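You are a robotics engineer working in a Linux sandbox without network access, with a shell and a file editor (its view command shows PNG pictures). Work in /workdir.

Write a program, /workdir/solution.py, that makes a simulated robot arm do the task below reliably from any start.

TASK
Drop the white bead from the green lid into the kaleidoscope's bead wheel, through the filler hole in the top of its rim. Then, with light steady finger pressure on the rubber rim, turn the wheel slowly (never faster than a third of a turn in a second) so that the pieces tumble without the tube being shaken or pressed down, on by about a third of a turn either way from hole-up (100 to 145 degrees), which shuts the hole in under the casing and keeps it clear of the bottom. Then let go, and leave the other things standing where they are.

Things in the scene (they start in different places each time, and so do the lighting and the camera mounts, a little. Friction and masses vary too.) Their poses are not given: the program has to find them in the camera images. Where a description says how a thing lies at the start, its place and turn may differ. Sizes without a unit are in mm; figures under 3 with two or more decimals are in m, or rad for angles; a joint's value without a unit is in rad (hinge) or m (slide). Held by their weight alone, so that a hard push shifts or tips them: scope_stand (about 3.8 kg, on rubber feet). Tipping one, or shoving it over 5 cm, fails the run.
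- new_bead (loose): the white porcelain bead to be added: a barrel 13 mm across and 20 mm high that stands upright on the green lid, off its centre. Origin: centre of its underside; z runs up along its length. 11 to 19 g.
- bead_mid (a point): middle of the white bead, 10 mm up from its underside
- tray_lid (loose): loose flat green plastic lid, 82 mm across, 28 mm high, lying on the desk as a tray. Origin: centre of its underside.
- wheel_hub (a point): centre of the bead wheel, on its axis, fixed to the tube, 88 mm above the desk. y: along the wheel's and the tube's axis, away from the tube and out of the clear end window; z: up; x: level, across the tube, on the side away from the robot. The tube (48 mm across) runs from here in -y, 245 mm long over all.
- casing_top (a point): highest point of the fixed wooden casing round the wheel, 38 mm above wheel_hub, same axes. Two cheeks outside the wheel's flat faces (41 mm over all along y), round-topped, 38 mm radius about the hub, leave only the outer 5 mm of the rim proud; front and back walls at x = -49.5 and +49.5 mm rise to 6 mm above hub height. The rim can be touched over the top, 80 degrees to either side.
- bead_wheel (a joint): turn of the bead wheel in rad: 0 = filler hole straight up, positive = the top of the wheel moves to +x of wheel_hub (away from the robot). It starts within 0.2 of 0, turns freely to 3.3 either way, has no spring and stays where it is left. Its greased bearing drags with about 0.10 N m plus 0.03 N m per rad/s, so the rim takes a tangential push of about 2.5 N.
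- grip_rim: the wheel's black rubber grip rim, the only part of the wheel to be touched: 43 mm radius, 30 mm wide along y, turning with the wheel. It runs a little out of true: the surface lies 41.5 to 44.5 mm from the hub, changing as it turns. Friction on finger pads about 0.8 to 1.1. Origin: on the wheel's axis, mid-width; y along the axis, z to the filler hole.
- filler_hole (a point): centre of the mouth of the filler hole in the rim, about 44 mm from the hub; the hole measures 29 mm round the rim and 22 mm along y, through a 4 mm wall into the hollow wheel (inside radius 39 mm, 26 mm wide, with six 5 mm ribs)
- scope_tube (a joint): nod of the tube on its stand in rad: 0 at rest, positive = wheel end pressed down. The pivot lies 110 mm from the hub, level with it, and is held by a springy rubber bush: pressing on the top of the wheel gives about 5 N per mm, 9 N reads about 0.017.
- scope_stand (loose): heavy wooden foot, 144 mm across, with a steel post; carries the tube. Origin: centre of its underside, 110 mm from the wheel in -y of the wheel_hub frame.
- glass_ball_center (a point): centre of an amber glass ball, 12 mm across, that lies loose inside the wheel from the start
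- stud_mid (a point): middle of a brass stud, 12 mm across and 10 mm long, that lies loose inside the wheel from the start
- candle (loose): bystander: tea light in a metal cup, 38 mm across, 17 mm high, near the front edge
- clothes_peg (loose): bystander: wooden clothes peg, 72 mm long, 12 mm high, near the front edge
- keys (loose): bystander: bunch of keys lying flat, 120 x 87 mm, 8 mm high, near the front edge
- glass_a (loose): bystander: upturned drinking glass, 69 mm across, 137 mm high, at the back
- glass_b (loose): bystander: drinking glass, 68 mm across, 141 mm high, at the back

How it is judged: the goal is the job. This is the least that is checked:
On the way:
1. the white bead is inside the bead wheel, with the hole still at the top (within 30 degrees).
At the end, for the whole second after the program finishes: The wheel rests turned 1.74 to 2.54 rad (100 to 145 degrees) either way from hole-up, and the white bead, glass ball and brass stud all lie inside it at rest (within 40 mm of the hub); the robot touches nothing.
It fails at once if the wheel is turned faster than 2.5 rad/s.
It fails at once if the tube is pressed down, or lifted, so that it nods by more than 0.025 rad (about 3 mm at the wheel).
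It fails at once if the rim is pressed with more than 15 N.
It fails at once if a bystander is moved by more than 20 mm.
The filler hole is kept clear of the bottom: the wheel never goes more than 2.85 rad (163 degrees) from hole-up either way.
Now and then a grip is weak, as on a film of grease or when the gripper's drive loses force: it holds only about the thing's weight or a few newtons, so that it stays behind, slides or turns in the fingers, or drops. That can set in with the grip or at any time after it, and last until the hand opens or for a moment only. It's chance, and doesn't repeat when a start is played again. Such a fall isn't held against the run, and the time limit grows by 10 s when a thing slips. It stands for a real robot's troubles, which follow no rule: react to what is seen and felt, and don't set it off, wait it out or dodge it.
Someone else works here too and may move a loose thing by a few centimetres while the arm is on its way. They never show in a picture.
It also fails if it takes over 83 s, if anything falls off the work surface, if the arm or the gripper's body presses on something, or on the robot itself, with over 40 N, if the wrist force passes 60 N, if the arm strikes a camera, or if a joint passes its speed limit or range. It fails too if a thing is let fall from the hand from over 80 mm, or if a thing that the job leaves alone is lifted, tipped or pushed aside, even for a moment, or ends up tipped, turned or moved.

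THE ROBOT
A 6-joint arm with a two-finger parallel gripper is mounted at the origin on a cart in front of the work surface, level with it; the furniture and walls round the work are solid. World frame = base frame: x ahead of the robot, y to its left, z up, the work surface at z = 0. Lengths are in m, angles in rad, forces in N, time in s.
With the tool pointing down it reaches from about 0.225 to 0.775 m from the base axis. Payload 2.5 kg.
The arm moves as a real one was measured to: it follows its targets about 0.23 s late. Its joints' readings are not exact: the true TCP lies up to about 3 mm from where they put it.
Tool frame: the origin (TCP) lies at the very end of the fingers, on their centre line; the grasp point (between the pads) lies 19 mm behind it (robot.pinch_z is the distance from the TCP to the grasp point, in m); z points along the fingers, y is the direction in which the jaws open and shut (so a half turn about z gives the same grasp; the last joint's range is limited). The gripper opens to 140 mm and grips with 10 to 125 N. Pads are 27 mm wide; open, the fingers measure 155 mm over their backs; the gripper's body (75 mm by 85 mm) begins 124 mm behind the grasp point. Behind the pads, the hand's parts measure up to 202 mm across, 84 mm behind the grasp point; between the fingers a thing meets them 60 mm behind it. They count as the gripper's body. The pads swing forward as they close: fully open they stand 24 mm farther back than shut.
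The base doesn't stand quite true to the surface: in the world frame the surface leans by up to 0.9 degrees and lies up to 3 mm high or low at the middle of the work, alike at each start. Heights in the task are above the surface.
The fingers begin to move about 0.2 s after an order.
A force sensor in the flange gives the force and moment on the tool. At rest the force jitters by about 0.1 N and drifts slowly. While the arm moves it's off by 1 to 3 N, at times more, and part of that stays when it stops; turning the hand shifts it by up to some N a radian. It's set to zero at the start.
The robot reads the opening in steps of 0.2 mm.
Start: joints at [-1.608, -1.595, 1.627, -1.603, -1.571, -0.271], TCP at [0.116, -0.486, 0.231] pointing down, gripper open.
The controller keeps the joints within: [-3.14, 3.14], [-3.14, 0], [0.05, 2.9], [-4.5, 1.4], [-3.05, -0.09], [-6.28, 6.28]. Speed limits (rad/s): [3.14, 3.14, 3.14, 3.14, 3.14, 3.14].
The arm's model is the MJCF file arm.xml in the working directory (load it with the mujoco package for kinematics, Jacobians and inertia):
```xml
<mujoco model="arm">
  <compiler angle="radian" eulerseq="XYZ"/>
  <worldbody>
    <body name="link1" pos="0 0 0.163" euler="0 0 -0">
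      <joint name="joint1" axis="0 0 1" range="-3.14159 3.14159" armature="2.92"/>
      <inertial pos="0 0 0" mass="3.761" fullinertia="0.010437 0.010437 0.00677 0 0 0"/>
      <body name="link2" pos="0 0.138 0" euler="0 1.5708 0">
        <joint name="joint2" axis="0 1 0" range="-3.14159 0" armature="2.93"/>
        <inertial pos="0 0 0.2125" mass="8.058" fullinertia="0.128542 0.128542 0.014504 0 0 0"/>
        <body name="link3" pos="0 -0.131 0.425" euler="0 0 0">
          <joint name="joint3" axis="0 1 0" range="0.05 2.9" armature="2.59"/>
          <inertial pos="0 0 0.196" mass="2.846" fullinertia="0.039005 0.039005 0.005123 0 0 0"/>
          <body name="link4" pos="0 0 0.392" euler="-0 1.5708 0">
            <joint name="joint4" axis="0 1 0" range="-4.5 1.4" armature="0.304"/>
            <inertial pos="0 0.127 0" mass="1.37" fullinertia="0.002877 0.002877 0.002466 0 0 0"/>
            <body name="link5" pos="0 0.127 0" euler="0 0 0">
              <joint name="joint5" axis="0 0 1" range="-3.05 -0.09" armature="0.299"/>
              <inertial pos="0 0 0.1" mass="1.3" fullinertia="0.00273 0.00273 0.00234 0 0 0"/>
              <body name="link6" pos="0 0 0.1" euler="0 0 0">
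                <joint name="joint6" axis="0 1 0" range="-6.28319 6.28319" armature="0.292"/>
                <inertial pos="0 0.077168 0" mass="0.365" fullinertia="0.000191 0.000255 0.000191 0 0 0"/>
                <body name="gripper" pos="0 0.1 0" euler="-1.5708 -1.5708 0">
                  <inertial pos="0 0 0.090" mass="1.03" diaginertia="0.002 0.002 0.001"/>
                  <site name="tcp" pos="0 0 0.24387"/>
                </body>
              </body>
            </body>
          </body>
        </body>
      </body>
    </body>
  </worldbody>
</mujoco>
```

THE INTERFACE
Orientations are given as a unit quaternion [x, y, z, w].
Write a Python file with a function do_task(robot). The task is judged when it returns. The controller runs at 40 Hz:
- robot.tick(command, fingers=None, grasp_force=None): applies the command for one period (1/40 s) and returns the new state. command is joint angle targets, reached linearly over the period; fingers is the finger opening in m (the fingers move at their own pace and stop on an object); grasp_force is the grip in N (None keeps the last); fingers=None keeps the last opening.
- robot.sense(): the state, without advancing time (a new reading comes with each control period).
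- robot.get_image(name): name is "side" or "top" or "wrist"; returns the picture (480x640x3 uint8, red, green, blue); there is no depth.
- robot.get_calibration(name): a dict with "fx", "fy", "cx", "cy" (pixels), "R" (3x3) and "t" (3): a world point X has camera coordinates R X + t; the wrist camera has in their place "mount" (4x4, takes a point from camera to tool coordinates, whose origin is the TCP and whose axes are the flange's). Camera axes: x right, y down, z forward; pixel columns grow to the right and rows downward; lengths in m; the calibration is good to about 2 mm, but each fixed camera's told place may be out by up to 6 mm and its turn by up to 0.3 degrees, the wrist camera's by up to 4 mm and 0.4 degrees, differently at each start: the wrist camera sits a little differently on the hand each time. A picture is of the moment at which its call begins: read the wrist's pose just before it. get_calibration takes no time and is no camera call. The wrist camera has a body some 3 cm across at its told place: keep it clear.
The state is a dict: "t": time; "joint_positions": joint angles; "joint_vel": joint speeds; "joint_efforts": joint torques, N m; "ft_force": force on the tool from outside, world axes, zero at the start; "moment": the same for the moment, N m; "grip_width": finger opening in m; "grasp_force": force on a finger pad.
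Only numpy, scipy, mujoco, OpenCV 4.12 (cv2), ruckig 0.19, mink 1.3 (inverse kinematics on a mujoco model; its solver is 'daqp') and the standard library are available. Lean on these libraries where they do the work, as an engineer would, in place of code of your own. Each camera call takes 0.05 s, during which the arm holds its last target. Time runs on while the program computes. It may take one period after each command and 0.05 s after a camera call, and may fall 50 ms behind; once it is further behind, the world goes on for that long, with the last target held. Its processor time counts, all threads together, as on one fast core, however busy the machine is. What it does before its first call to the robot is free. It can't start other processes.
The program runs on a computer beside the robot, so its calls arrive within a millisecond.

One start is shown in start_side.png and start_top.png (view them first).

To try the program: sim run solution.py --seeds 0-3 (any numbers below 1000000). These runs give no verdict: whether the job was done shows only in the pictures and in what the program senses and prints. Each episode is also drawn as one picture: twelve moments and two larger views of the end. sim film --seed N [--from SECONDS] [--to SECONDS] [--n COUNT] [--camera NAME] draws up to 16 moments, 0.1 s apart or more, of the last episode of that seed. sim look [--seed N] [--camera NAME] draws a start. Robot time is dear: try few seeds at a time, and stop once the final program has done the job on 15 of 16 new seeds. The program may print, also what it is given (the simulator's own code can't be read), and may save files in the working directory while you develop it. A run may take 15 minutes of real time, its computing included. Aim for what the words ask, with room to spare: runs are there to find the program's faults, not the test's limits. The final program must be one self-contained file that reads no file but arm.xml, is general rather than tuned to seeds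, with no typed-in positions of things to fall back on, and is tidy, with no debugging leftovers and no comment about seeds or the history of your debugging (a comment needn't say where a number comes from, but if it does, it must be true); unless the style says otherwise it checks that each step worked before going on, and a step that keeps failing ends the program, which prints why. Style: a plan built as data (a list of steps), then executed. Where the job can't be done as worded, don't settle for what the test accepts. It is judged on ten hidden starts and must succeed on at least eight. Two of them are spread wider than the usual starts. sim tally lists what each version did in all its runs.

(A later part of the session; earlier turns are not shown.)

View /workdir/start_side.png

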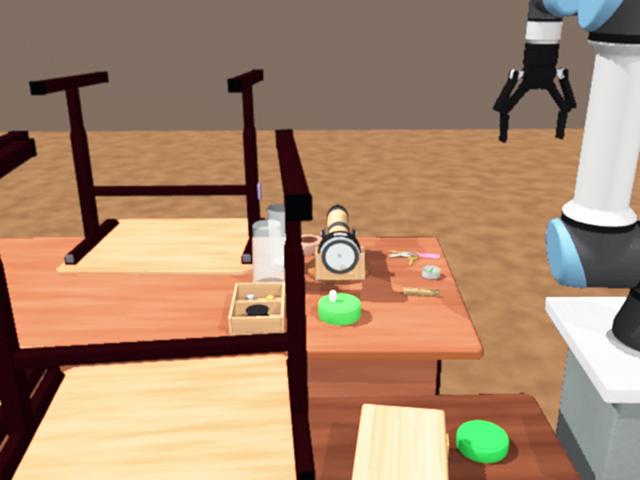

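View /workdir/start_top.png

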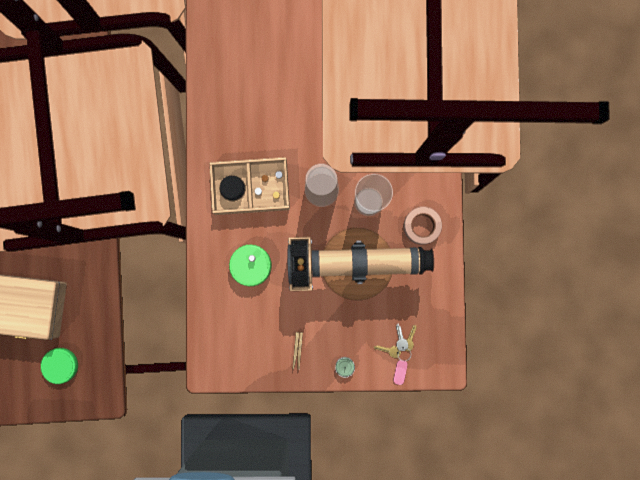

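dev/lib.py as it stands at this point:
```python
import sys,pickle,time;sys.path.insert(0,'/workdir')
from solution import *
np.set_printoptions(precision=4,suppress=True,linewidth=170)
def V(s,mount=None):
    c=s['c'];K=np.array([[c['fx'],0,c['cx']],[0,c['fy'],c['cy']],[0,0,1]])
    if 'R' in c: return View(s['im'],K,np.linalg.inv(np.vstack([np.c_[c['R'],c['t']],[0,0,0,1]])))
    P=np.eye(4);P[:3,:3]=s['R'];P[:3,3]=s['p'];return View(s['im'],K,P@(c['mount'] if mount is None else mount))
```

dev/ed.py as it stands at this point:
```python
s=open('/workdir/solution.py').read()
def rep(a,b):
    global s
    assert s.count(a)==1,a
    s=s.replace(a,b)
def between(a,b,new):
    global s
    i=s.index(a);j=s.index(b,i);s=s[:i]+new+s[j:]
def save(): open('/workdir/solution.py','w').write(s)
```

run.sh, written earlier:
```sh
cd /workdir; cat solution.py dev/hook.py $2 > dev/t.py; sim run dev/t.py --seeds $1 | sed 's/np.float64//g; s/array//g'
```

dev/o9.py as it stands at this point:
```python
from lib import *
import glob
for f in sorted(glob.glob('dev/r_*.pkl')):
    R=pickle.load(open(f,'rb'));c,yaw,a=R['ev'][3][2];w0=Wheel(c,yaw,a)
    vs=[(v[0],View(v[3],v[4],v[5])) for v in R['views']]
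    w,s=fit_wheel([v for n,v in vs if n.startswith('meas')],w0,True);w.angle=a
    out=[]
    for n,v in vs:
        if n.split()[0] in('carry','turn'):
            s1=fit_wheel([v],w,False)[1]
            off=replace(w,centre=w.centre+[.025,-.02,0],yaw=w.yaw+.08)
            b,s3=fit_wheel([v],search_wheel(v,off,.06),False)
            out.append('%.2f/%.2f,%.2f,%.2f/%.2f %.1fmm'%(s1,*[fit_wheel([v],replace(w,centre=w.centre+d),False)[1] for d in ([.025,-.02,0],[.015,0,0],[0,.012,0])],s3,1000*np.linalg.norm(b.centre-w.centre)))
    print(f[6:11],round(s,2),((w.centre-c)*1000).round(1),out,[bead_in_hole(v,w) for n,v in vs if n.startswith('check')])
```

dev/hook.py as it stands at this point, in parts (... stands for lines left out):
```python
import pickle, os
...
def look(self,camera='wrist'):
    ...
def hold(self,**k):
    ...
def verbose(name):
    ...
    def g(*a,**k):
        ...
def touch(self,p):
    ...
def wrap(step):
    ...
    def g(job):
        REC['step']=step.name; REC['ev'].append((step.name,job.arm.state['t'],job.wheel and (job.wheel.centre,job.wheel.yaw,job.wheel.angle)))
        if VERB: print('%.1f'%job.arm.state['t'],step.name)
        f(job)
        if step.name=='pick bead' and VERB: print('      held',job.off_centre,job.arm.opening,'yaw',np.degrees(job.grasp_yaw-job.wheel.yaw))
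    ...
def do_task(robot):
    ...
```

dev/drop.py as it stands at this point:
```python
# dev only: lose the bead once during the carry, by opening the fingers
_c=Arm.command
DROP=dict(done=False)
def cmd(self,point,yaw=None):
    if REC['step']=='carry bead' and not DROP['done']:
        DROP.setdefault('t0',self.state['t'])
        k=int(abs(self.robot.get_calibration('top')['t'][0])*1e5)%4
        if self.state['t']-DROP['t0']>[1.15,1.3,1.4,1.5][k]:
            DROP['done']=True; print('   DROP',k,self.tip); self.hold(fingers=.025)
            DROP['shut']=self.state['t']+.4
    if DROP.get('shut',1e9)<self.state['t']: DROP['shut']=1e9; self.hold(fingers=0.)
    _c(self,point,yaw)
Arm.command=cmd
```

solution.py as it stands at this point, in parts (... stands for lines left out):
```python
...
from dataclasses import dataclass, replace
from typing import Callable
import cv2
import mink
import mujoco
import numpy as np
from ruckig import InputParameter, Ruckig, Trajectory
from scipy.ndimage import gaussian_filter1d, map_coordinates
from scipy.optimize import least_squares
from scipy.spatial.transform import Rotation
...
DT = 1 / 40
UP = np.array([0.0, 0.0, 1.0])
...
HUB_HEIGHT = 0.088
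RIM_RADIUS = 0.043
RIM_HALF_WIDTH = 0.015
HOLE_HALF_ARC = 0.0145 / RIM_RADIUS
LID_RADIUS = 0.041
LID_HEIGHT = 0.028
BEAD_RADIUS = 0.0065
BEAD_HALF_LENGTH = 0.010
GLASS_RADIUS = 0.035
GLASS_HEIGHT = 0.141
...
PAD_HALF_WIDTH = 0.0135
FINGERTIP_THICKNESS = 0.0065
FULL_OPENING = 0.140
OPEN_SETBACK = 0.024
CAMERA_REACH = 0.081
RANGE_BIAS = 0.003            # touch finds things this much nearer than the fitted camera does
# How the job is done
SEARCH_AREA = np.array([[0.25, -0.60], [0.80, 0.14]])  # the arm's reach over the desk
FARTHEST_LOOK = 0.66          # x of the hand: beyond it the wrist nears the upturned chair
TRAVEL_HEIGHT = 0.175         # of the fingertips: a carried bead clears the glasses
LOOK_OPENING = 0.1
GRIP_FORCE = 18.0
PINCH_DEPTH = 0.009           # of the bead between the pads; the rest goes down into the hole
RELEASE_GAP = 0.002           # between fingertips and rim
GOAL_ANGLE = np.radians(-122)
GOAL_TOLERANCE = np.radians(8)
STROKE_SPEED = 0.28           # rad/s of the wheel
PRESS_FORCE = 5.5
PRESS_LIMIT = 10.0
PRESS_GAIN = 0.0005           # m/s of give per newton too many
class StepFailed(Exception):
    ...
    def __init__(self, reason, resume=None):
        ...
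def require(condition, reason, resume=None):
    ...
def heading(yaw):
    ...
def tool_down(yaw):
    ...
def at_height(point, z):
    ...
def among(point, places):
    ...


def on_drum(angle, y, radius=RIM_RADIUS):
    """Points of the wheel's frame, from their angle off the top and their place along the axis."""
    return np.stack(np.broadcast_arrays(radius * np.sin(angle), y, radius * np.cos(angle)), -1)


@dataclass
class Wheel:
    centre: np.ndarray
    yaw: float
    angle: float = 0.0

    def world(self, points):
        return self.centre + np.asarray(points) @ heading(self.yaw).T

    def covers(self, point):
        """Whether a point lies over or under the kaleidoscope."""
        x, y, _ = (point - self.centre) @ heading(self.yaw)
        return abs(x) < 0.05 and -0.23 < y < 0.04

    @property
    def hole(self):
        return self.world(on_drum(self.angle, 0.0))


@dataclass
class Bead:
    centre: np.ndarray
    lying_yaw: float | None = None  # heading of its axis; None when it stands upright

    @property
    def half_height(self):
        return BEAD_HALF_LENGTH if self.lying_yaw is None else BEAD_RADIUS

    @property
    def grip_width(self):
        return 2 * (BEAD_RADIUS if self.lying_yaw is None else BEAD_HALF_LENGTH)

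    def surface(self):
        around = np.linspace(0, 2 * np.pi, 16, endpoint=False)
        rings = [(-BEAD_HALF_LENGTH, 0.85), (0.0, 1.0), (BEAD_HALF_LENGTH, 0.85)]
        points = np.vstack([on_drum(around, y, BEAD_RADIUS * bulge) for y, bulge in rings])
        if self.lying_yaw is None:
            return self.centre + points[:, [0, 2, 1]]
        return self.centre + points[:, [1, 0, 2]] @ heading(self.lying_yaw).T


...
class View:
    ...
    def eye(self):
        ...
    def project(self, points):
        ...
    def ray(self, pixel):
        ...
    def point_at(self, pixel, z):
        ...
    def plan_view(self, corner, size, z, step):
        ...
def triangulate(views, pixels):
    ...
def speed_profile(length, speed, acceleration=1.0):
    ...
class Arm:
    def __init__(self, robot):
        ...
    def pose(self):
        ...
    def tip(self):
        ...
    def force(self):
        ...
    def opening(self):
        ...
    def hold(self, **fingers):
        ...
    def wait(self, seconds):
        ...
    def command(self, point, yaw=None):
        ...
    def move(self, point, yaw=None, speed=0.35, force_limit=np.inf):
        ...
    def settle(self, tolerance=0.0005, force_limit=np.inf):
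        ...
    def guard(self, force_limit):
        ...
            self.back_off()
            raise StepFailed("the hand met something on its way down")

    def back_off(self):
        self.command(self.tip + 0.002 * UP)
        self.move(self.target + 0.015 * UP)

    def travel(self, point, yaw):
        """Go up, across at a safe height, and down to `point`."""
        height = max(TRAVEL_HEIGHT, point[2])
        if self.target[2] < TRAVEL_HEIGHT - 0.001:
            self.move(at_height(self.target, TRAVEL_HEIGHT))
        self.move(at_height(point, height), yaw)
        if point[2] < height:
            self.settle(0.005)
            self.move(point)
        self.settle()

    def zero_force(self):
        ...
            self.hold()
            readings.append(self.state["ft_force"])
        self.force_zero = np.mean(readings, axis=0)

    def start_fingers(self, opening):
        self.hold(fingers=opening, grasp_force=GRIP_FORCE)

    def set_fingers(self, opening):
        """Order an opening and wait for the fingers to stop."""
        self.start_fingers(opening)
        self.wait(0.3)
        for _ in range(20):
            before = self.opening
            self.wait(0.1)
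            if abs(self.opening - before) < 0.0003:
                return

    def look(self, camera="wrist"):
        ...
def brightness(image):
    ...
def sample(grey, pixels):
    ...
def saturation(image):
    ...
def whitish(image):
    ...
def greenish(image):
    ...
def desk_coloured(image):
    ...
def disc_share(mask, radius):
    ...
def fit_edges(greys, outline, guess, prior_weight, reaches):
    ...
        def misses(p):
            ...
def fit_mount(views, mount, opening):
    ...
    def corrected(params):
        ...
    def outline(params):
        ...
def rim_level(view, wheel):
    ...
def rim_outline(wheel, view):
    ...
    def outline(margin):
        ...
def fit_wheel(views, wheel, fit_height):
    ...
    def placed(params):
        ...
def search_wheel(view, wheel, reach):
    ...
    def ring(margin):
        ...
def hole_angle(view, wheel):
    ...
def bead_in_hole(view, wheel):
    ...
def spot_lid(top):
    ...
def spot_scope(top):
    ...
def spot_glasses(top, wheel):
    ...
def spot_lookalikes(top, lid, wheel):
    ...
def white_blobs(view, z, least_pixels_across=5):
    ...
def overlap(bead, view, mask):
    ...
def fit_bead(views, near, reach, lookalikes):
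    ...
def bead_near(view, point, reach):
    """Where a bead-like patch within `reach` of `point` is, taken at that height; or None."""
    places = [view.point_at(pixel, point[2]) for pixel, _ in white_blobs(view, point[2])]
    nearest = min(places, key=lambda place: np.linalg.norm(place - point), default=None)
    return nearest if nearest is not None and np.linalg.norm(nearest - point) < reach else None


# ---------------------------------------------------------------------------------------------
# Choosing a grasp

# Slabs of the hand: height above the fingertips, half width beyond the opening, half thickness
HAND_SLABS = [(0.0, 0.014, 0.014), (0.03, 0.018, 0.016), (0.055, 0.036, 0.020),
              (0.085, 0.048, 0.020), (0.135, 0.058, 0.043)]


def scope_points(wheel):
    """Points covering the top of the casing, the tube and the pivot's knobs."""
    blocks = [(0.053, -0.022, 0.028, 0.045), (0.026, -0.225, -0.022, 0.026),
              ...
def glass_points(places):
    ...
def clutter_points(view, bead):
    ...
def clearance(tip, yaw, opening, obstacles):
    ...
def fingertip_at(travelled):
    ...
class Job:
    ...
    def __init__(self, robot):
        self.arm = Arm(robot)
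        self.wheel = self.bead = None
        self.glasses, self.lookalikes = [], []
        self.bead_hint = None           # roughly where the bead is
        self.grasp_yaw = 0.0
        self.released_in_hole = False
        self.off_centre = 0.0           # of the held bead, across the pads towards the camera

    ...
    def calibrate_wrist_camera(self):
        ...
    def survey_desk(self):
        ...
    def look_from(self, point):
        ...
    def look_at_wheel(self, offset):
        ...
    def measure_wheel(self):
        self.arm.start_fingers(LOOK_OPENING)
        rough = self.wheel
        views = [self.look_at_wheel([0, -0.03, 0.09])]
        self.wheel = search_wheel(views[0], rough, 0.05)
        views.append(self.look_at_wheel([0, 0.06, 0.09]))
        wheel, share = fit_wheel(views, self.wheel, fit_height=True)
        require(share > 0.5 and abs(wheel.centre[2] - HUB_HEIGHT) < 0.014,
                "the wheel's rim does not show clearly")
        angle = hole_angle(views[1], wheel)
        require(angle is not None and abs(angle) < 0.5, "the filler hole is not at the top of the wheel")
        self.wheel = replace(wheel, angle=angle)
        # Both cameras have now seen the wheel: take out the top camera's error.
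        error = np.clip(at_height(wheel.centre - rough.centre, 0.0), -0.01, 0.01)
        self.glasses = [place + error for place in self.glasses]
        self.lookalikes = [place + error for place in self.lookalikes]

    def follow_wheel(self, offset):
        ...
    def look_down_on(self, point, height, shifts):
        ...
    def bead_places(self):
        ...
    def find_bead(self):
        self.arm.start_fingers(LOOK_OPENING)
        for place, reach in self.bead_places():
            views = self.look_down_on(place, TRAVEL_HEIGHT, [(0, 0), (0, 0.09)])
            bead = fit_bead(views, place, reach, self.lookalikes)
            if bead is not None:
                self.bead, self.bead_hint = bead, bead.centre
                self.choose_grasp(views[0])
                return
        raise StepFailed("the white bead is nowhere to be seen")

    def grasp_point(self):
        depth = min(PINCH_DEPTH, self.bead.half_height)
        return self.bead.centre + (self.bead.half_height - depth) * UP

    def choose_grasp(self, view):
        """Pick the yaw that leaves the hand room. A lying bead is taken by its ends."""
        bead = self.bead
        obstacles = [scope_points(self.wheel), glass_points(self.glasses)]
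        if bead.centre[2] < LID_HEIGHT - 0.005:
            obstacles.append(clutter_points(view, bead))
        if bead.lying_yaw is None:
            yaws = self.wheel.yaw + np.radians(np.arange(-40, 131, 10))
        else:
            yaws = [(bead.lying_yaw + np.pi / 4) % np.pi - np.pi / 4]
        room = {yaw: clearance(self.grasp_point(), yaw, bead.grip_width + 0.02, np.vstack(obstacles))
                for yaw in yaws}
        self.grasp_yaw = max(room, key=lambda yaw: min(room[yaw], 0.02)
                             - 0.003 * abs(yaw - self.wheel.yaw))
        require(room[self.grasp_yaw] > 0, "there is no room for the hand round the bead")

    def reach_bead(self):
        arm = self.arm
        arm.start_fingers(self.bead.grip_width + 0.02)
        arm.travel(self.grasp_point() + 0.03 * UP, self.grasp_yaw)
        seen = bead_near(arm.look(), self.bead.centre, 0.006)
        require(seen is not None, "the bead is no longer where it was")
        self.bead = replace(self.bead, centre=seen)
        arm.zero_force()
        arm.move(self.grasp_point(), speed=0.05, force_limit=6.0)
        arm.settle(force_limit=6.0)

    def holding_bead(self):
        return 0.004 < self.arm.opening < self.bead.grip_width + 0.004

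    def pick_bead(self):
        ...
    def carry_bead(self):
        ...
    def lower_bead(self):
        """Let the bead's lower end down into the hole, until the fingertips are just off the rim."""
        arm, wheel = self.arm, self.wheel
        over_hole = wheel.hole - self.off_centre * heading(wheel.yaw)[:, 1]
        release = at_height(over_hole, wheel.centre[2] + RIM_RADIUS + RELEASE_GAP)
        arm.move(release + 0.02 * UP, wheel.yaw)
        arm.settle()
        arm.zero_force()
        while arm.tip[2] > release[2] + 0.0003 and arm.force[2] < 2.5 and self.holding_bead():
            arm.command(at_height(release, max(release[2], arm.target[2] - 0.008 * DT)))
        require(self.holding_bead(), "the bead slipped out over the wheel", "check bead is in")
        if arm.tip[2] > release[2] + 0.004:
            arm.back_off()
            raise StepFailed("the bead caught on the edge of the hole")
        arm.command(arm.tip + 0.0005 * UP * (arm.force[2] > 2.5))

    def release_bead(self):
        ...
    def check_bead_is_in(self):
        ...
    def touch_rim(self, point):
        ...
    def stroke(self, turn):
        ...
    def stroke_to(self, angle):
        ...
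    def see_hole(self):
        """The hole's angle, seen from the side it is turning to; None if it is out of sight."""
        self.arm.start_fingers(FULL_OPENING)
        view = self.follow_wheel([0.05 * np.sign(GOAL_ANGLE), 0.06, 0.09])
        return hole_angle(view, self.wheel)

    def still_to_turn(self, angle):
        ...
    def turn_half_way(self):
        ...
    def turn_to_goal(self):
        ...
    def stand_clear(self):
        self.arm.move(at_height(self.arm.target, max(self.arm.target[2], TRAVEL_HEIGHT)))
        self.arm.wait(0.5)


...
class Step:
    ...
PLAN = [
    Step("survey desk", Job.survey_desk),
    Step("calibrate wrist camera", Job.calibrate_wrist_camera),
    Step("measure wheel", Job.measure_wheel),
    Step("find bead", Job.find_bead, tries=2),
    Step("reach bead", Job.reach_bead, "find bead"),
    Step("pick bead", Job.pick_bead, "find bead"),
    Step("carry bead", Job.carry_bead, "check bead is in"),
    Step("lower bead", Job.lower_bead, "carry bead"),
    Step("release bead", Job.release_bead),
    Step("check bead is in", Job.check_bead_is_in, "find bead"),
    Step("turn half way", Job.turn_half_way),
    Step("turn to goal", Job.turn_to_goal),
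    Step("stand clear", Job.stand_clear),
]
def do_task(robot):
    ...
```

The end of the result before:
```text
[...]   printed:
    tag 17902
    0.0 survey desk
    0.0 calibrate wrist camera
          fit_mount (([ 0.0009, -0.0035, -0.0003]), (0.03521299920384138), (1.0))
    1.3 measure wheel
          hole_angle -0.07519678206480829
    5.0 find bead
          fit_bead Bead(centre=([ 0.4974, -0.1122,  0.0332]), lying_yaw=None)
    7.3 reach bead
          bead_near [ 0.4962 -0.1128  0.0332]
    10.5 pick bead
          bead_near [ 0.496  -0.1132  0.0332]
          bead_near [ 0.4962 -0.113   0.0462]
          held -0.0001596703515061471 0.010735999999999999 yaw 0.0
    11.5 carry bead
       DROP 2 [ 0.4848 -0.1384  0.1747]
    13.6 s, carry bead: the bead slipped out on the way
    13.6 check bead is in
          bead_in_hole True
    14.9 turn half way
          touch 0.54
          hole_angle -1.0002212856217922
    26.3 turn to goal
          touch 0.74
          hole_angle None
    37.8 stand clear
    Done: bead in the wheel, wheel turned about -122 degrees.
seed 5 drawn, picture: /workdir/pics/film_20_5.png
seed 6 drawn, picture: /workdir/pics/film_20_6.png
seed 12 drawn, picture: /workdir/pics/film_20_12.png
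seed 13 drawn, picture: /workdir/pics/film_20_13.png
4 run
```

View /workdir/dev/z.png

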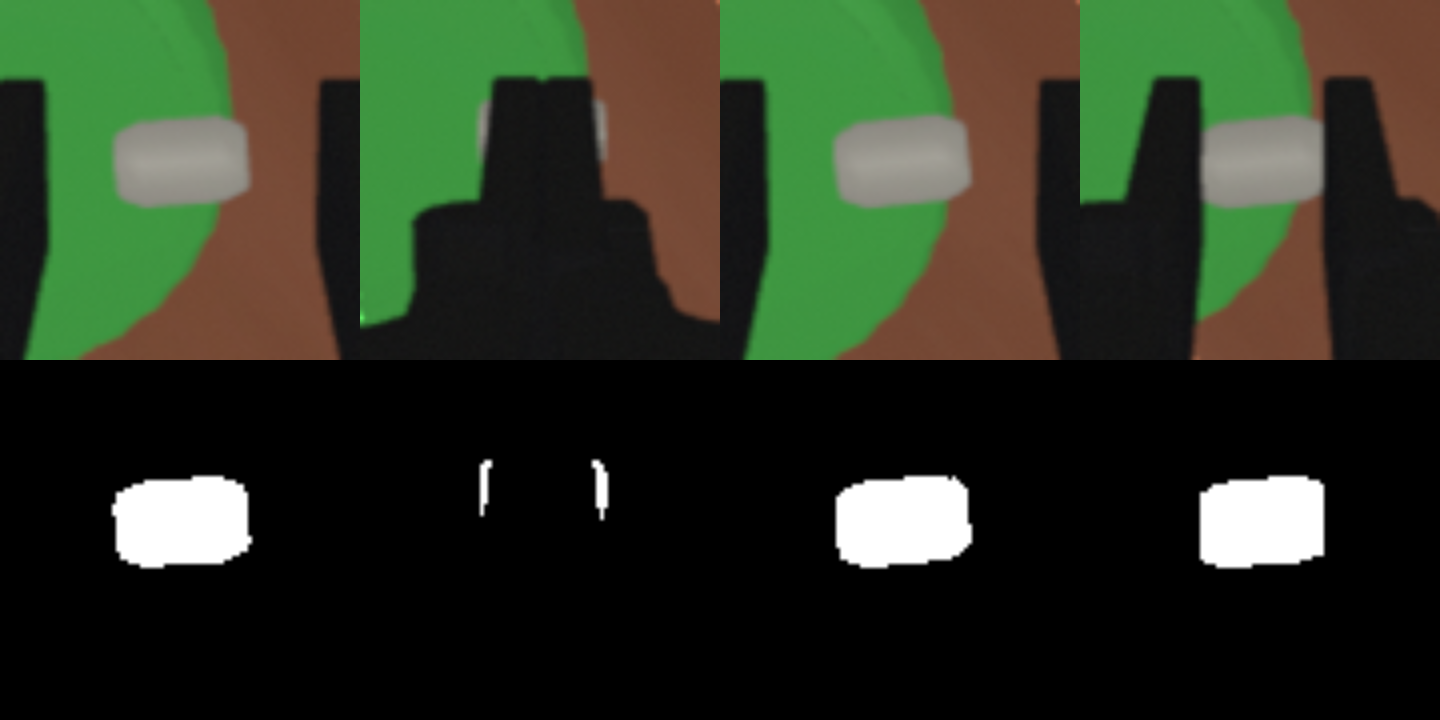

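```bash
cd /workdir; cat > dev/o11.py <<'E'
from lib import *
row=[]
for tag in (22331,17902):
  R=pickle.load(open(f'dev/r_{tag}.pkl','rb'));print(R['ev'][3][2])
  for v in R['views']:
    if v[0].startswith('check'): row.append(cv2.resize(v[3][80:200,250:390,::-1],None,fx=4,fy=4,interpolation=cv2.INTER_CUBIC))
R=pickle.load(open(f'dev/r_21940.pkl','rb'))
v=[View(*v[3:6]) for v in R['views'] if v[0]=='find bead'][-2]
b=Bead(np.array([ 0.5174, -0.1129,  0.003 ]),1.047);im=v.image[...,::-1].copy()
for p in v.project(clutter_points(v,b)*[1,1,0]+[0,0,.003]): cv2.circle(im,tuple(p.astype(int)),0,(255,0,0))
row.append(cv2.resize(im[20:260,180:460],None,fx=2,fy=2))
cv2.imwrite('dev/z.png',np.hstack(row))
E
python3 dev/o11.py
```

View /workdir/dev/z.png

```text
(array([ 0.4893, -0.15  ,  0.0844]), np.float64(0.0031670833485046984), np.float64(-0.04901684328489364))
(array([ 0.4707, -0.1756,  0.0841]), np.float64(-0.1385979788131344), np.float64(-0.07519678206480829))
```

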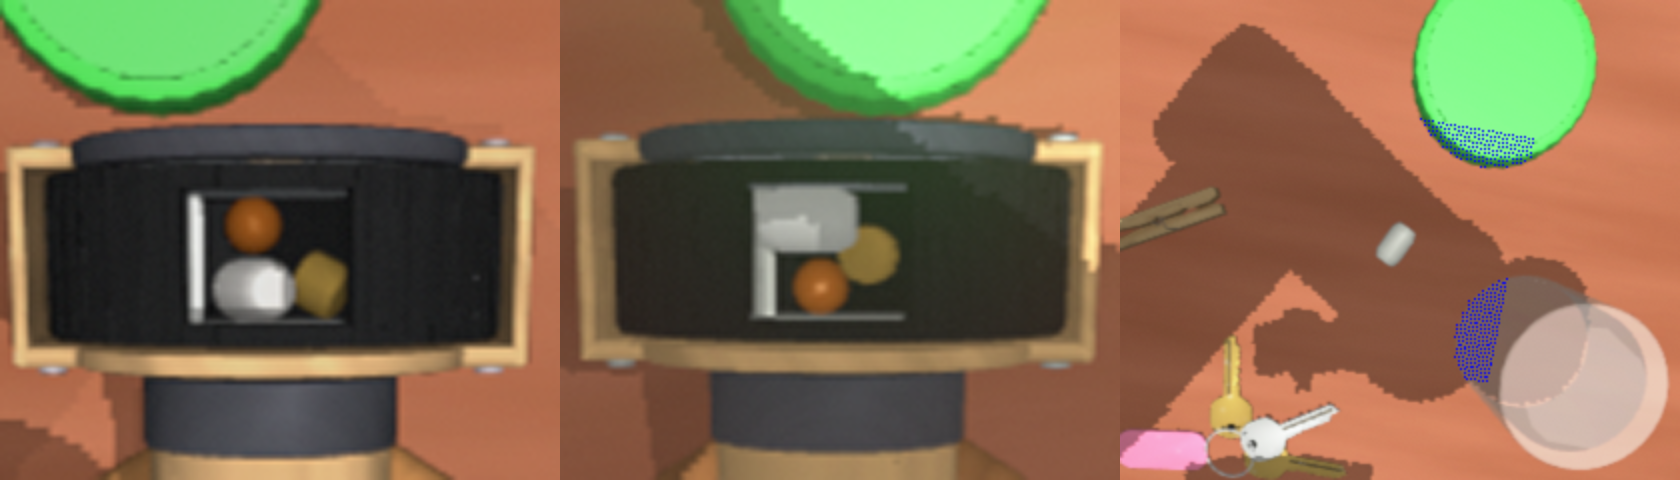

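```bash
cd /workdir; cat > dev/o12.py <<'E'
from lib import *
import glob
rows=[]
for f in (sys.argv[1:] and [f'dev/r_{t}.pkl' for t in sys.argv[1:]]) or sorted(glob.glob('dev/r_*.pkl')):
    R=pickle.load(open(f,'rb'));c,yaw,a=R['ev'][3][2];w0=Wheel(c,yaw,a)
    vs=[View(v[3],v[4],v[5]) for v in R['views'] if v[0].startswith('turn') and v[7]>.12]
    if len(vs)<2: continue
    row=[];an=np.radians(np.arange(-80,60,.25));pr=[]
    for v in (vs[0],vs[-1]):
        w=fit_wheel([v],w0,False)[0]
        g=sample(brightness(v.image),v.project(w.world(on_drum(an[None,:],.015,np.linspace(.044,.031,30)[:,None]))))
        row.append(g); pr.append(g[14:22].mean(0))
    h=hole_angle(vs[0],fit_wheel([vs[0]],w0,False)[0])
    im=cv2.cvtColor(np.clip(np.vstack(row)*1.5,0,255).astype(np.uint8),cv2.COLOR_GRAY2BGR)
    for d in (-30,30): cv2.line(im,((d+80)*4,26),((d+80)*4,34),(0,0,255))
    cv2.putText(im,'%s %.0f'%(f[6:11],np.degrees(h)),(0,12),0,.4,(0,255,255));rows.append(np.vstack([im,im[:4]*0]))
if len(rows)%2: rows.append(rows[0]*0)
n=len(rows)//2
cv2.imwrite('dev/z.png',cv2.resize(np.hstack([np.vstack(rows[:n]),np.vstack(rows[n:])]),None,fx=1.6,fy=1.6))
E
python3 dev/o12.py
```

View /workdir/dev/z.png

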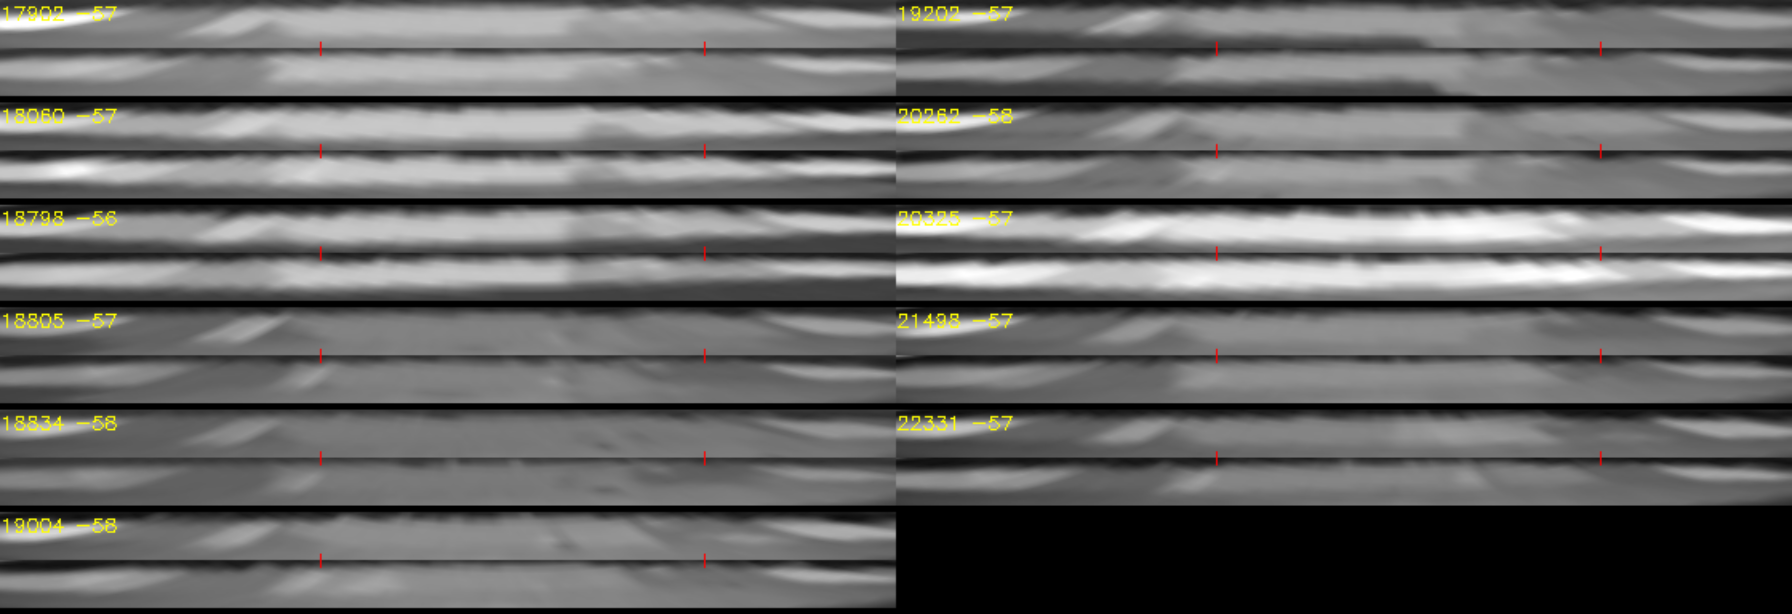

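```bash
cd /workdir; cat > dev/o13.py <<'E'
from lib import *
import glob
rows=[]
for f in (sys.argv[1:] and [f'dev/r_{t}.pkl' for t in sys.argv[1:]]) or sorted(glob.glob('dev/r_*.pkl')):
    R=pickle.load(open(f,'rb'));c,yaw,a=R['ev'][3][2];w0=Wheel(c,yaw,a)
    vs=[View(v[3],v[4],v[5]) for v in R['views'] if v[0].startswith('turn') and v[7]>.12]
    if len(vs)<2: continue
    an=np.arange(-75,55,.25);pr=[];row=[]
    for v in (vs[0],vs[-1]):
        w=fit_wheel([v],w0,False)[0]
        g=sample(brightness(v.image),v.project(w.world(on_drum(np.radians(an)[None,:],np.linspace(-.012,.012,40)[:,None]))))
        hp=np.clip(g-gaussian_filter1d(g,10,axis=1),-5,5);row.append(hp);pr.append(hp.mean(0))
    h=np.degrees(hole_angle(vs[0],fit_wheel([vs[0]],w0,False)[0]))
    sh=np.arange(25,90,.25);sc=[]
    for s in sh:
        m=(an>h+26)&(an-s>-70);sc.append(np.corrcoef(pr[0][m],np.interp(an[m]-s,an,pr[1]))[0,1])
    sc=np.array(sc);k=sc.argmax();print(f[6:11],round(h,1),sh[k],'->',round(h-sh[k],1),sc[k].round(2),'second',sc[abs(sh-sh[k])>3].max().round(2))
    rows.append(np.vstack([np.clip(128+25*np.vstack(row),0,255),np.zeros((4,len(an)))]).astype(np.uint8))
cv2.imwrite('dev/z.png',cv2.resize(np.vstack(rows[:5]),None,fx=2,fy=2))
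E
python3 dev/o13.py
```

View /workdir/dev/z.png

```text
17902 -57.3 78.0 -> -135.3 0.59 second 0.54
18060 -56.8 78.75 -> -135.6 0.53 second 0.49
18798 -56.3 61.5 -> -117.8 0.32 second 0.31
18805 -56.8 69.75 -> -126.6 0.35 second 0.35
18834 -57.6 57.75 -> -115.3 0.5 second 0.41
19004 -57.8 68.0 -> -125.8 0.63 second 0.57
19202 -57.1 69.5 -> -126.6 0.4 second 0.4
20262 -58.1 68.0 -> -126.1 0.55 second 0.51
20325 -56.6 78.75 -> -135.3 0.43 second 0.38
21498 -57.3 79.25 -> -136.6 0.53 second 0.5
22331 -57.3 78.25 -> -135.6 0.65 second 0.6
```

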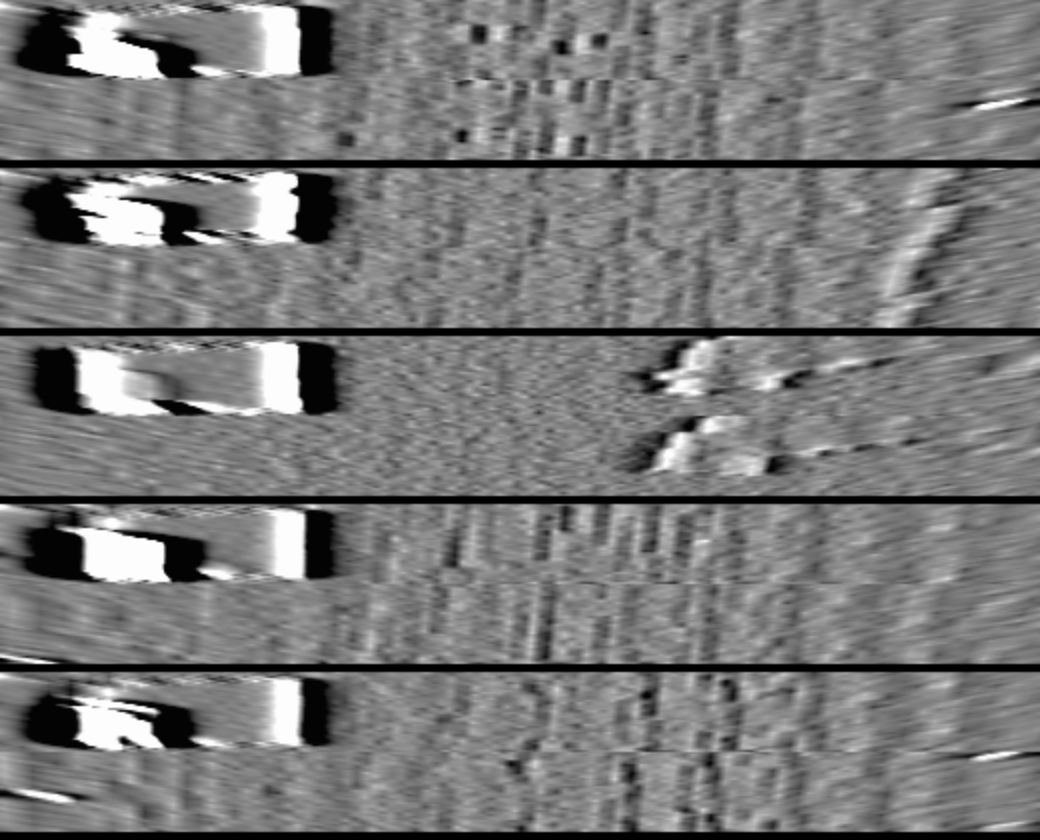

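```bash
cd /workdir/dev; python3 - <<'E'
from ed import *
rep("(0.135, 0.058, 0.043)","(0.143, 0.058, 0.043)")
rep("""        height = max(TRAVEL_HEIGHT, point[2])
        if self.target[2] < TRAVEL_HEIGHT - 0.001:
            self.move(at_height(self.target, TRAVEL_HEIGHT))
""","""        height = max(TRAVEL_HEIGHT, point[2])
        self.rise()
""")
rep("    def travel(",'''    def rise(self):
        if self.target[2] < TRAVEL_HEIGHT - 0.001:
            self.move(at_height(self.target, TRAVEL_HEIGHT))

    def travel(''')
rep("    def set_fingers(",'''    def spread_fingers(self, opening):
        """Open wide for a clear view, but only once the hand is up out of harm's way."""
        self.rise()
        self.start_fingers(opening)

    def set_fingers(''')
s_=__import__('ed').s
import ed
ed.s=ed.s.replace("self.arm.start_fingers(LOOK_OPENING)","self.arm.spread_fingers(LOOK_OPENING)").replace("self.arm.start_fingers(FULL_OPENING)","self.arm.spread_fingers(FULL_OPENING)")
rep("        self.arm.move(at_height(self.arm.target, max(self.arm.target[2], TRAVEL_HEIGHT)))\n","        self.arm.rise()\n")
between("    @property\n    def half_height","    def surface",'''    def grasps(self, wheel_yaw):
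        """The ways to take it, best first."""
        if self.lying_yaw is None:
            height = BEAD_HALF_LENGTH - PINCH_DEPTH
            return [Grasp(wheel_yaw + turn, 2 * BEAD_RADIUS, height)
                    for turn in sorted(np.radians(np.arange(-40, 131, 10)), key=abs)]
        # Either way its length must end up along the hole's longer side, round the rim.
        ends, sides = (self.lying_yaw + np.radians([45, 135])) % np.pi - np.radians(45)
        return [Grasp(ends, 2 * BEAD_HALF_LENGTH, 0.0),
                Grasp(sides, 2 * BEAD_RADIUS, -0.002, release_turn=np.pi / 2)]

''')
rep("@dataclass\nclass Bead:",'''@dataclass
class Grasp:
    yaw: float
    width: float
    height: float              # of the fingertips above the bead's centre
    release_turn: float = 0.0  # the hand's yaw over the hole, from the wheel's


@dataclass
class Bead:''')
between("    def grasp_point","    def reach_bead",'''    def choose_grasp(self, view):
        """Take the first grasp that leaves the hand ample room, or else the roomiest."""
        bead = self.bead
        obstacles = [scope_points(self.wheel), glass_points(self.glasses)]
        if bead.centre[2] < LID_HEIGHT - 0.005:
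            obstacles.append(clutter_points(view, bead))
        obstacles = np.vstack(obstacles)
        ample = 0.02 if bead.lying_yaw is None else 0.005

        def room(grasp):
            tip = bead.centre + grasp.height * UP
            return min(clearance(tip, grasp.yaw, grasp.width + JAW_MARGIN, obstacles), ample)

        self.grasp = max(bead.grasps(self.wheel.yaw), key=room)
        require(room(self.grasp) > 0, "there is no room for the hand round the bead")

    def grasp_point(self):
        return self.bead.centre + self.grasp.height * UP

''')
rep("RELEASE_GAP =","JAW_MARGIN = 0.018            # how much wider than the bead the jaws come down\nRELEASE_GAP =")
rep("self.bead.grip_width + 0.02)","self.grasp.width + JAW_MARGIN)")
ed.s=ed.s.replace("self.bead.grip_width","self.grasp.width")
rep("self.grasp_point() + 0.03 * UP, self.grasp_yaw","self.grasp_point() + 0.03 * UP, self.grasp.yaw")
rep("        self.grasp_yaw = 0.0\n","")
rep("self.wheel = self.bead = None","self.wheel = self.bead = self.grasp = None")
rep("""        over_hole = wheel.hole - self.off_centre * heading(wheel.yaw)[:, 1]
""","""        yaw = wheel.yaw + self.grasp.release_turn
        over_hole = wheel.hole - self.off_centre * heading(yaw)[:, 1]
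""")
rep("arm.move(release + 0.02 * UP, wheel.yaw)","arm.move(release + 0.02 * UP, yaw)")
save()
E
cd ..; sed -i 's/job.grasp_yaw/job.grasp.yaw/' dev/hook.py
cat > dev/endview.py <<'E'
_td=tool_down
TILT=[0.]
def tool_down(yaw): return heading(yaw)@Rotation.from_euler('x',-TILT[0]).as_matrix()@_td(0.)
def _end(job):
    REC['step']='endview'
    job.look_at_wheel([0,-.03,.09]);job.look_at_wheel([0,.06,.09])
    for k in range(40): TILT[0]=.55*(k+1)/40; job.arm.command(job.arm.target)
    job.arm.move(job.wheel.world([0,.06,.06])); job.arm.wait(.6); job.arm.look()
PLAN.append(Step('end',_end))
E
cat > dev/side.py <<'E'
_g=Bead.grasps
Bead.grasps=lambda s,y:_g(s,y)[::-1] if s.lying_yaw is not None else _g(s,y)
E
sed -i 's/\[1.15,1.3,1.4,1.5\]/[1.15,1.15,1.15,1.15]/' dev/drop.py
bash dev/run.sh 5,12,14 "dev/drop.py dev/side.py dev/endview.py" | grep -v fit_wheel
cat > dev/o14.py <<'E'
from lib import *
rows=[]
for tag in sys.argv[1:]:
  R=pickle.load(open(f'dev/r_{tag}.pkl','rb'));c,yaw,a=R['ev'][3][2];row=[]
  for v in [View(*v[3:6]) for v in R['views'] if v[0].split()[0] in('measure','endview')]:
    q=v.project(c).astype(int)-[62,62]
    row.append((255*(cv2.resize(v.image[q[1]:q[1]+124,q[0]:q[0]+124,::-1],None,fx=3,fy=3,interpolation=cv2.INTER_CUBIC)/255)**.7).astype(np.uint8))
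  print(tag,np.degrees(a))
  if len(row)==5: rows.append(np.hstack(row))
cv2.imwrite('dev/z.png',np.vstack(rows))
E
```

```text
seed 5: ran (68.75 s, 0.62 s of it while the program computed)
  peaks (forces smoothed over 0.04 s; joint_speed as a share of its limit): {'wrist_N': 8.02, 'joint_speed': 0.5}
  printed:
    tag 19004
    0.0 survey desk
    0.0 calibrate wrist camera
          fit_mount (([-0.0017, -0.0024, -0.0031]), (0.34321577286040955), (1.0))
    1.2 measure wheel
          hole_angle -0.022836904504978994
    4.7 find bead
          fit_bead Bead(centre=([ 0.4576, -0.0411,  0.0336]), lying_yaw=None)
    7.3 reach bead
          bead_near [ 0.4571 -0.0413  0.0336]
    10.5 pick bead
          bead_near [ 0.457  -0.0413  0.0336]
          bead_near [ 0.4571 -0.0413  0.0466]
          held -4.459710866012382e-06 0.010492 yaw 0.0
    11.6 carry bead
       DROP 0 [ 0.4576 -0.043   0.1726]
    14.1 s, carry bead: the bead slipped out on the way
    14.1 check bead is in
          bead_in_hole False
          bead_in_hole False
          bead_in_hole False
    18.2 s, check bead is in: the bead is not inside the wheel
    18.2 find bead
          fit_bead Bead(centre=([ 0.4675, -0.0894,  0.0023]), lying_yaw=(-1.361356816555577))
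    21.1 reach bead
          bead_near [ 0.4671 -0.0896  0.0023]
    24.6 pick bead
          bead_near [ 0.467  -0.0898  0.0023]
          bead_near [ 0.4671 -0.0898  0.0152]
          held -0.00011853018443981507 0.01098 yaw 17.43916896947942
    25.7 carry bead
    28.1 lower bead
    32.8 release bead
    33.5 check bead is in
          bead_in_hole False
          bead_in_hole False
          bead_in_hole True
    38.7 turn half way
          touch 0.28
          hole_angle -1.0002212856217922
    50.7 turn to goal
          touch 0.4
          hole_angle None
    62.2 stand clear
    Done: bead in the wheel, wheel turned about -122 degrees.
seed 12: ran (32.57 s, 0.24 s of it while the program computed)
  peaks (forces smoothed over 0.04 s; joint_speed as a share of its limit): {'wrist_N': 1.27, 'joint_speed': 0.41}
  printed:
    tag 21940
    0.0 survey desk
    0.0 calibrate wrist camera
          fit_mount (([ 0.0001, -0.0008,  0.001 ]), (0.10635546716292436), (1.0))
    1.2 measure wheel
          hole_angle 0.0469762655747934
    4.9 find bead
          fit_bead Bead(centre=([ 0.5458, -0.0233,  0.0346]), lying_yaw=None)
    7.5 reach bead
          bead_near [ 0.5455 -0.0234  0.0346]
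    10.4 pick bead
          bead_near [ 0.5455 -0.0235  0.0346]
          bead_near [ 0.5454 -0.0234  0.0476]
          held 6.0894079764310415e-05 0.010492 yaw 0.0
    11.5 carry bead
       DROP 0 [ 0.5453 -0.0251  0.1727]
    14.1 s, carry bead: the bead slipped out on the way
    14.1 check bead is in
          bead_in_hole False
          bead_in_hole False
          bead_in_hole False
    18.2 s, check bead is in: the bead is not inside the wheel
    18.2 find bead
          fit_bead None
          fit_bead Bead(centre=([ 0.4821, -0.1793,  0.0044]), lying_yaw=(0.5235987755982988))
          fit_bead Bead(centre=([ 0.4809, -0.1786,  0.0027]), lying_yaw=(0.5235987755982988))
    28.2 s, find bead: there is no room for the hand round the bead
    28.2 find bead
          fit_bead Bead(centre=([ 0.4809, -0.1786,  0.0024]), lying_yaw=(0.5235987755982988))
    30.7 s, find bead: there is no room for the hand round the bead
    Giving up: 'find bead' failed 2 times.
seed 14: ran (41.23 s, 0.21 s of it while the program computed)
  peaks (forces smoothed over 0.04 s; joint_speed as a share of its limit): {'wrist_N': 1.71, 'joint_speed': 0.41}
  printed:
    tag 18015
    0.0 survey desk
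    0.0 calibrate wrist camera
          fit_mount (([ 0.0026, -0.0018, -0.0014]), (-0.15617114409796856), (1.0))
    1.2 measure wheel
          hole_angle 0.03388629618483607
    5.1 find bead
          fit_bead Bead(centre=([0.4732, 0.0024, 0.0336]), lying_yaw=None)
    7.6 reach bead
          bead_near [0.4724 0.002  0.0336]
    10.6 pick bead
          bead_near [0.4724 0.0018 0.0336]
          bead_near [0.4726 0.0019 0.0466]
          held -0.0001548758252264004 0.010492 yaw 0.0
    11.7 carry bead
       DROP 3 [0.4737 0.0007 0.1726]
    13.8 s, carry bead: the bead slipped out on the way
    13.8 check bead is in
          bead_in_hole False
          bead_in_hole False
          bead_in_hole False
    18.0 s, check bead is in: the bead is not inside the wheel
    18.0 find bead
          fit_bead None
          fit_bead None
          fit_bead None
          fit_bead None
          fit_bead None
    28.5 s, find bead: the white bead is nowhere to be seen
    28.5 find bead
          fit_bead None
          fit_bead None
          fit_bead None
          fit_bead None
          fit_bead None
    39.4 s, find bead: the white bead is nowhere to be seen
    Giving up: 'find bead' failed 2 times.
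seed 5 drawn, picture: /workdir/pics/film_23_5.png
seed 12 drawn, picture: /workdir/pics/film_23_12.png
seed 14 drawn, picture: /workdir/pics/film_23_14.png
3 run
```

```bash
cd /workdir; python3 dev/o14.py 19004; cat > dev/o15.py <<'E'
from lib import *
row=[]
R=pickle.load(open(f'dev/r_21940.pkl','rb'));print(R['ev'][3][2]);row.append([v[3] for v in R['views'] if v[0]=='find bead'][-2])
R=pickle.load(open(f'dev/r_18015.pkl','rb'));print(R['ev'][3][2]);vs=[v[3] for v in R['views'] if v[0]=='find bead'];row+=[vs[2],vs[4]]
cv2.imwrite('dev/f.png',np.hstack(row)[...,::-1])
E
python3 dev/o15.py; sim film --seed 14 --from 12.7 --to 14.5 --n 12 --camera side
```

View /workdir/dev/z.png

View /workdir/dev/f.png

```text
19004 -1.308458245278593
(array([ 0.4773, -0.2634,  0.0861]), np.float64(0.15381065422490642), np.float64(0.0469762655747934))
(array([ 0.5274, -0.0751,  0.0841]), np.float64(0.13092395402057003), np.float64(0.03388629618483607))
picture: /workdir/pics/part_0_14.png
```

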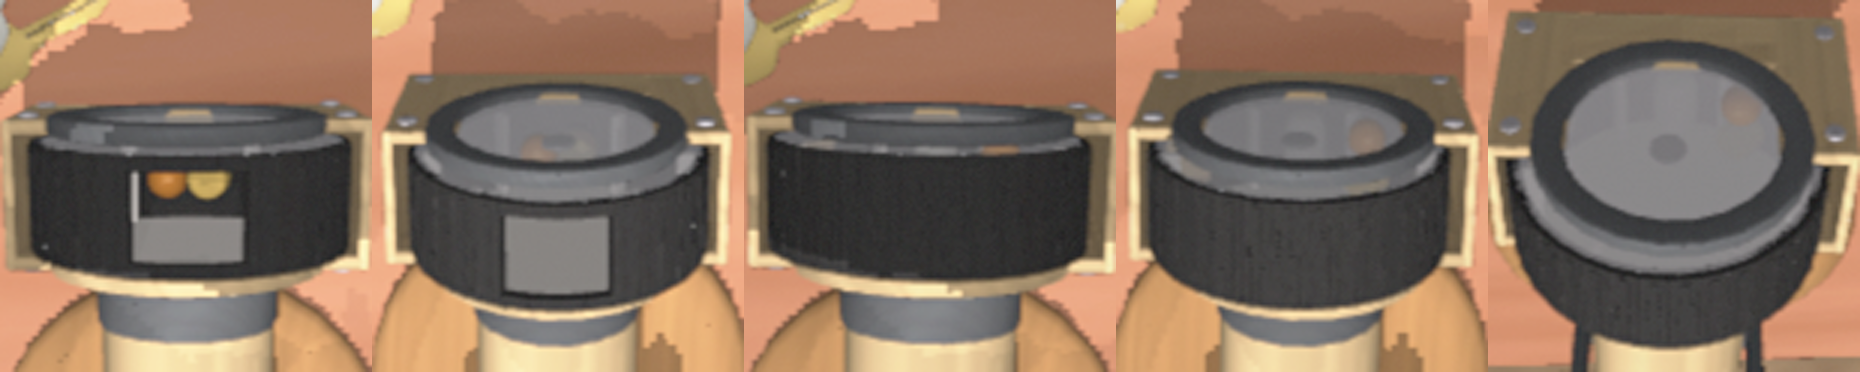

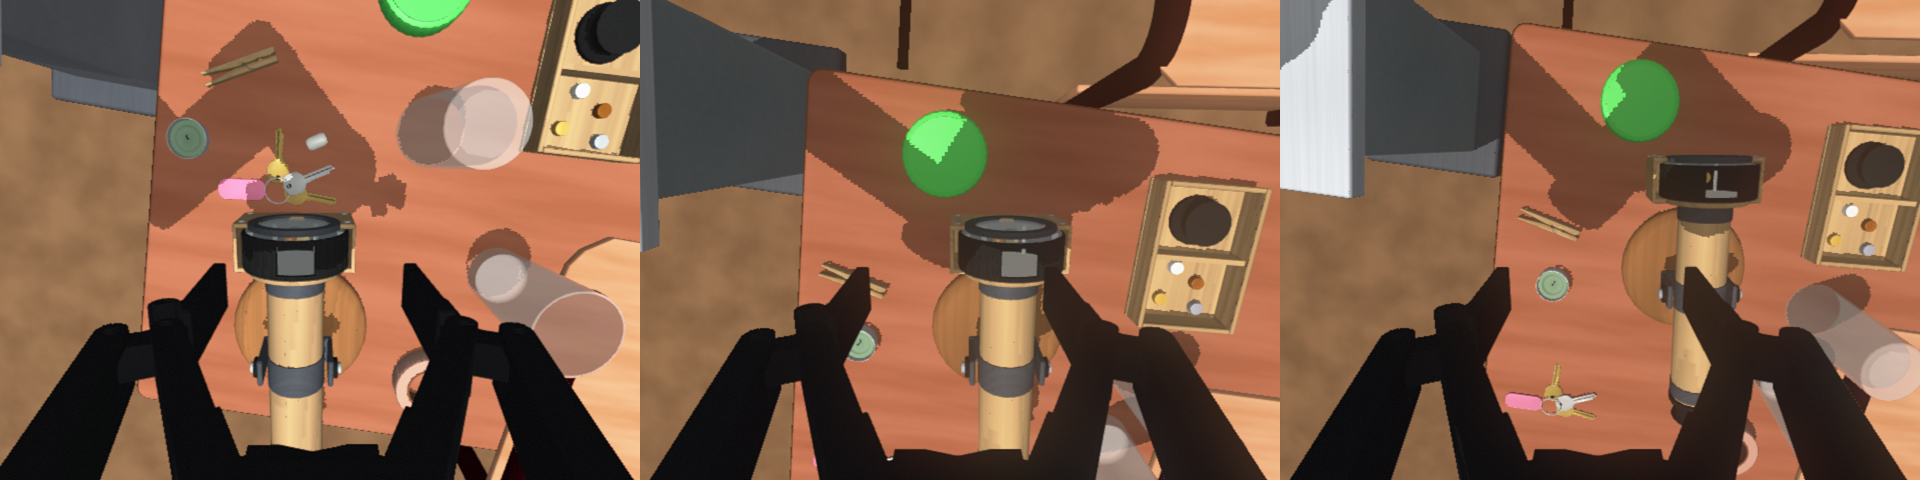

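View /workdir/pics/part_0_14.png

```bash
cd /workdir; cat > dev/o16.py <<'E'
from lib import *
R=pickle.load(open(f'dev/r_21940.pkl','rb'));c,yaw,a=R['ev'][3][2];w=Wheel(c,yaw,a)
v=[View(*v[3:6]) for v in R['views'] if v[0]=='find bead'][-2];top=View(*R['views'][0][3:6])
b=Bead(np.array([ 0.4809, -0.1786,  0.0024]),0.5236)
for g in b.grasps(yaw): print(g,[clearance(b.centre+g.height*UP,g.yaw,g.width+JAW_MARGIN,o) for o in (scope_points(w),glass_points(spot_glasses(top,w)),clutter_points(v,b))])
E
python3 dev/o16.py
```

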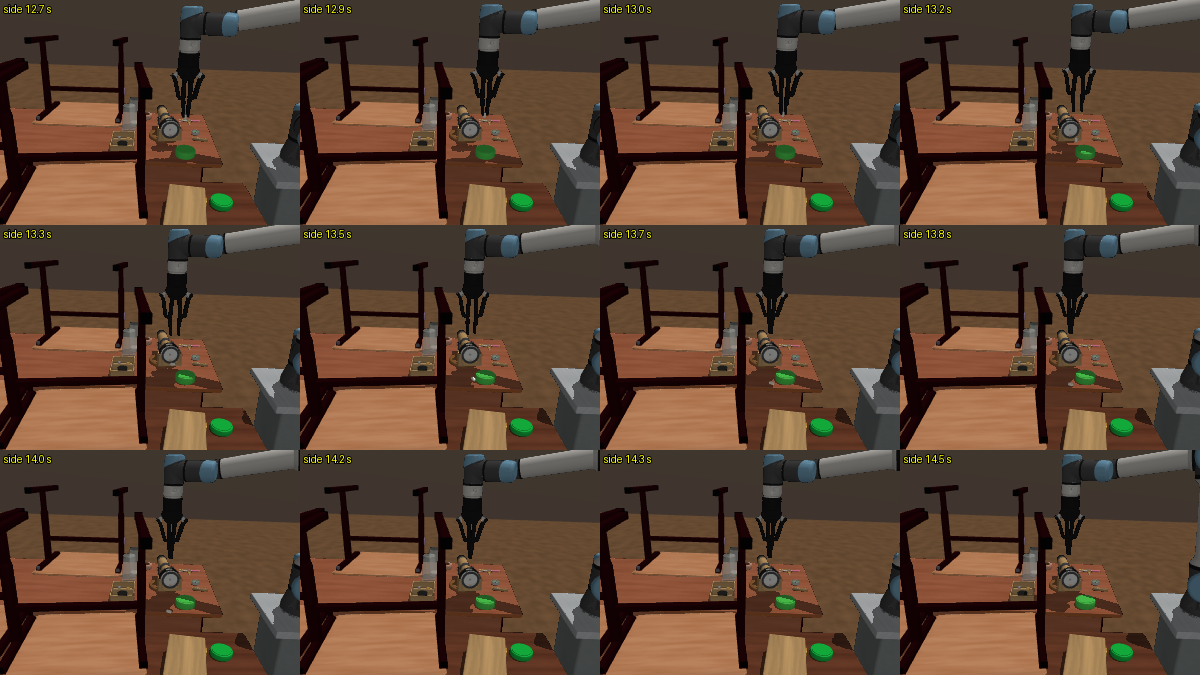

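```text
Grasp(yaw=np.float64(0.5236000000000001), width=0.02, height=0.0, release_turn=0.0) [np.float64(0.010742162397385041), np.float64(0.004085607860359625), np.float64(-0.0022872003071703617)]
Grasp(yaw=np.float64(2.0943963267948966), width=0.013, height=-0.002, release_turn=1.5707963267948966) [np.float64(-0.006963396219069856), np.float64(0.02791731665869178), np.float64(-0.008447441860824113)]
```

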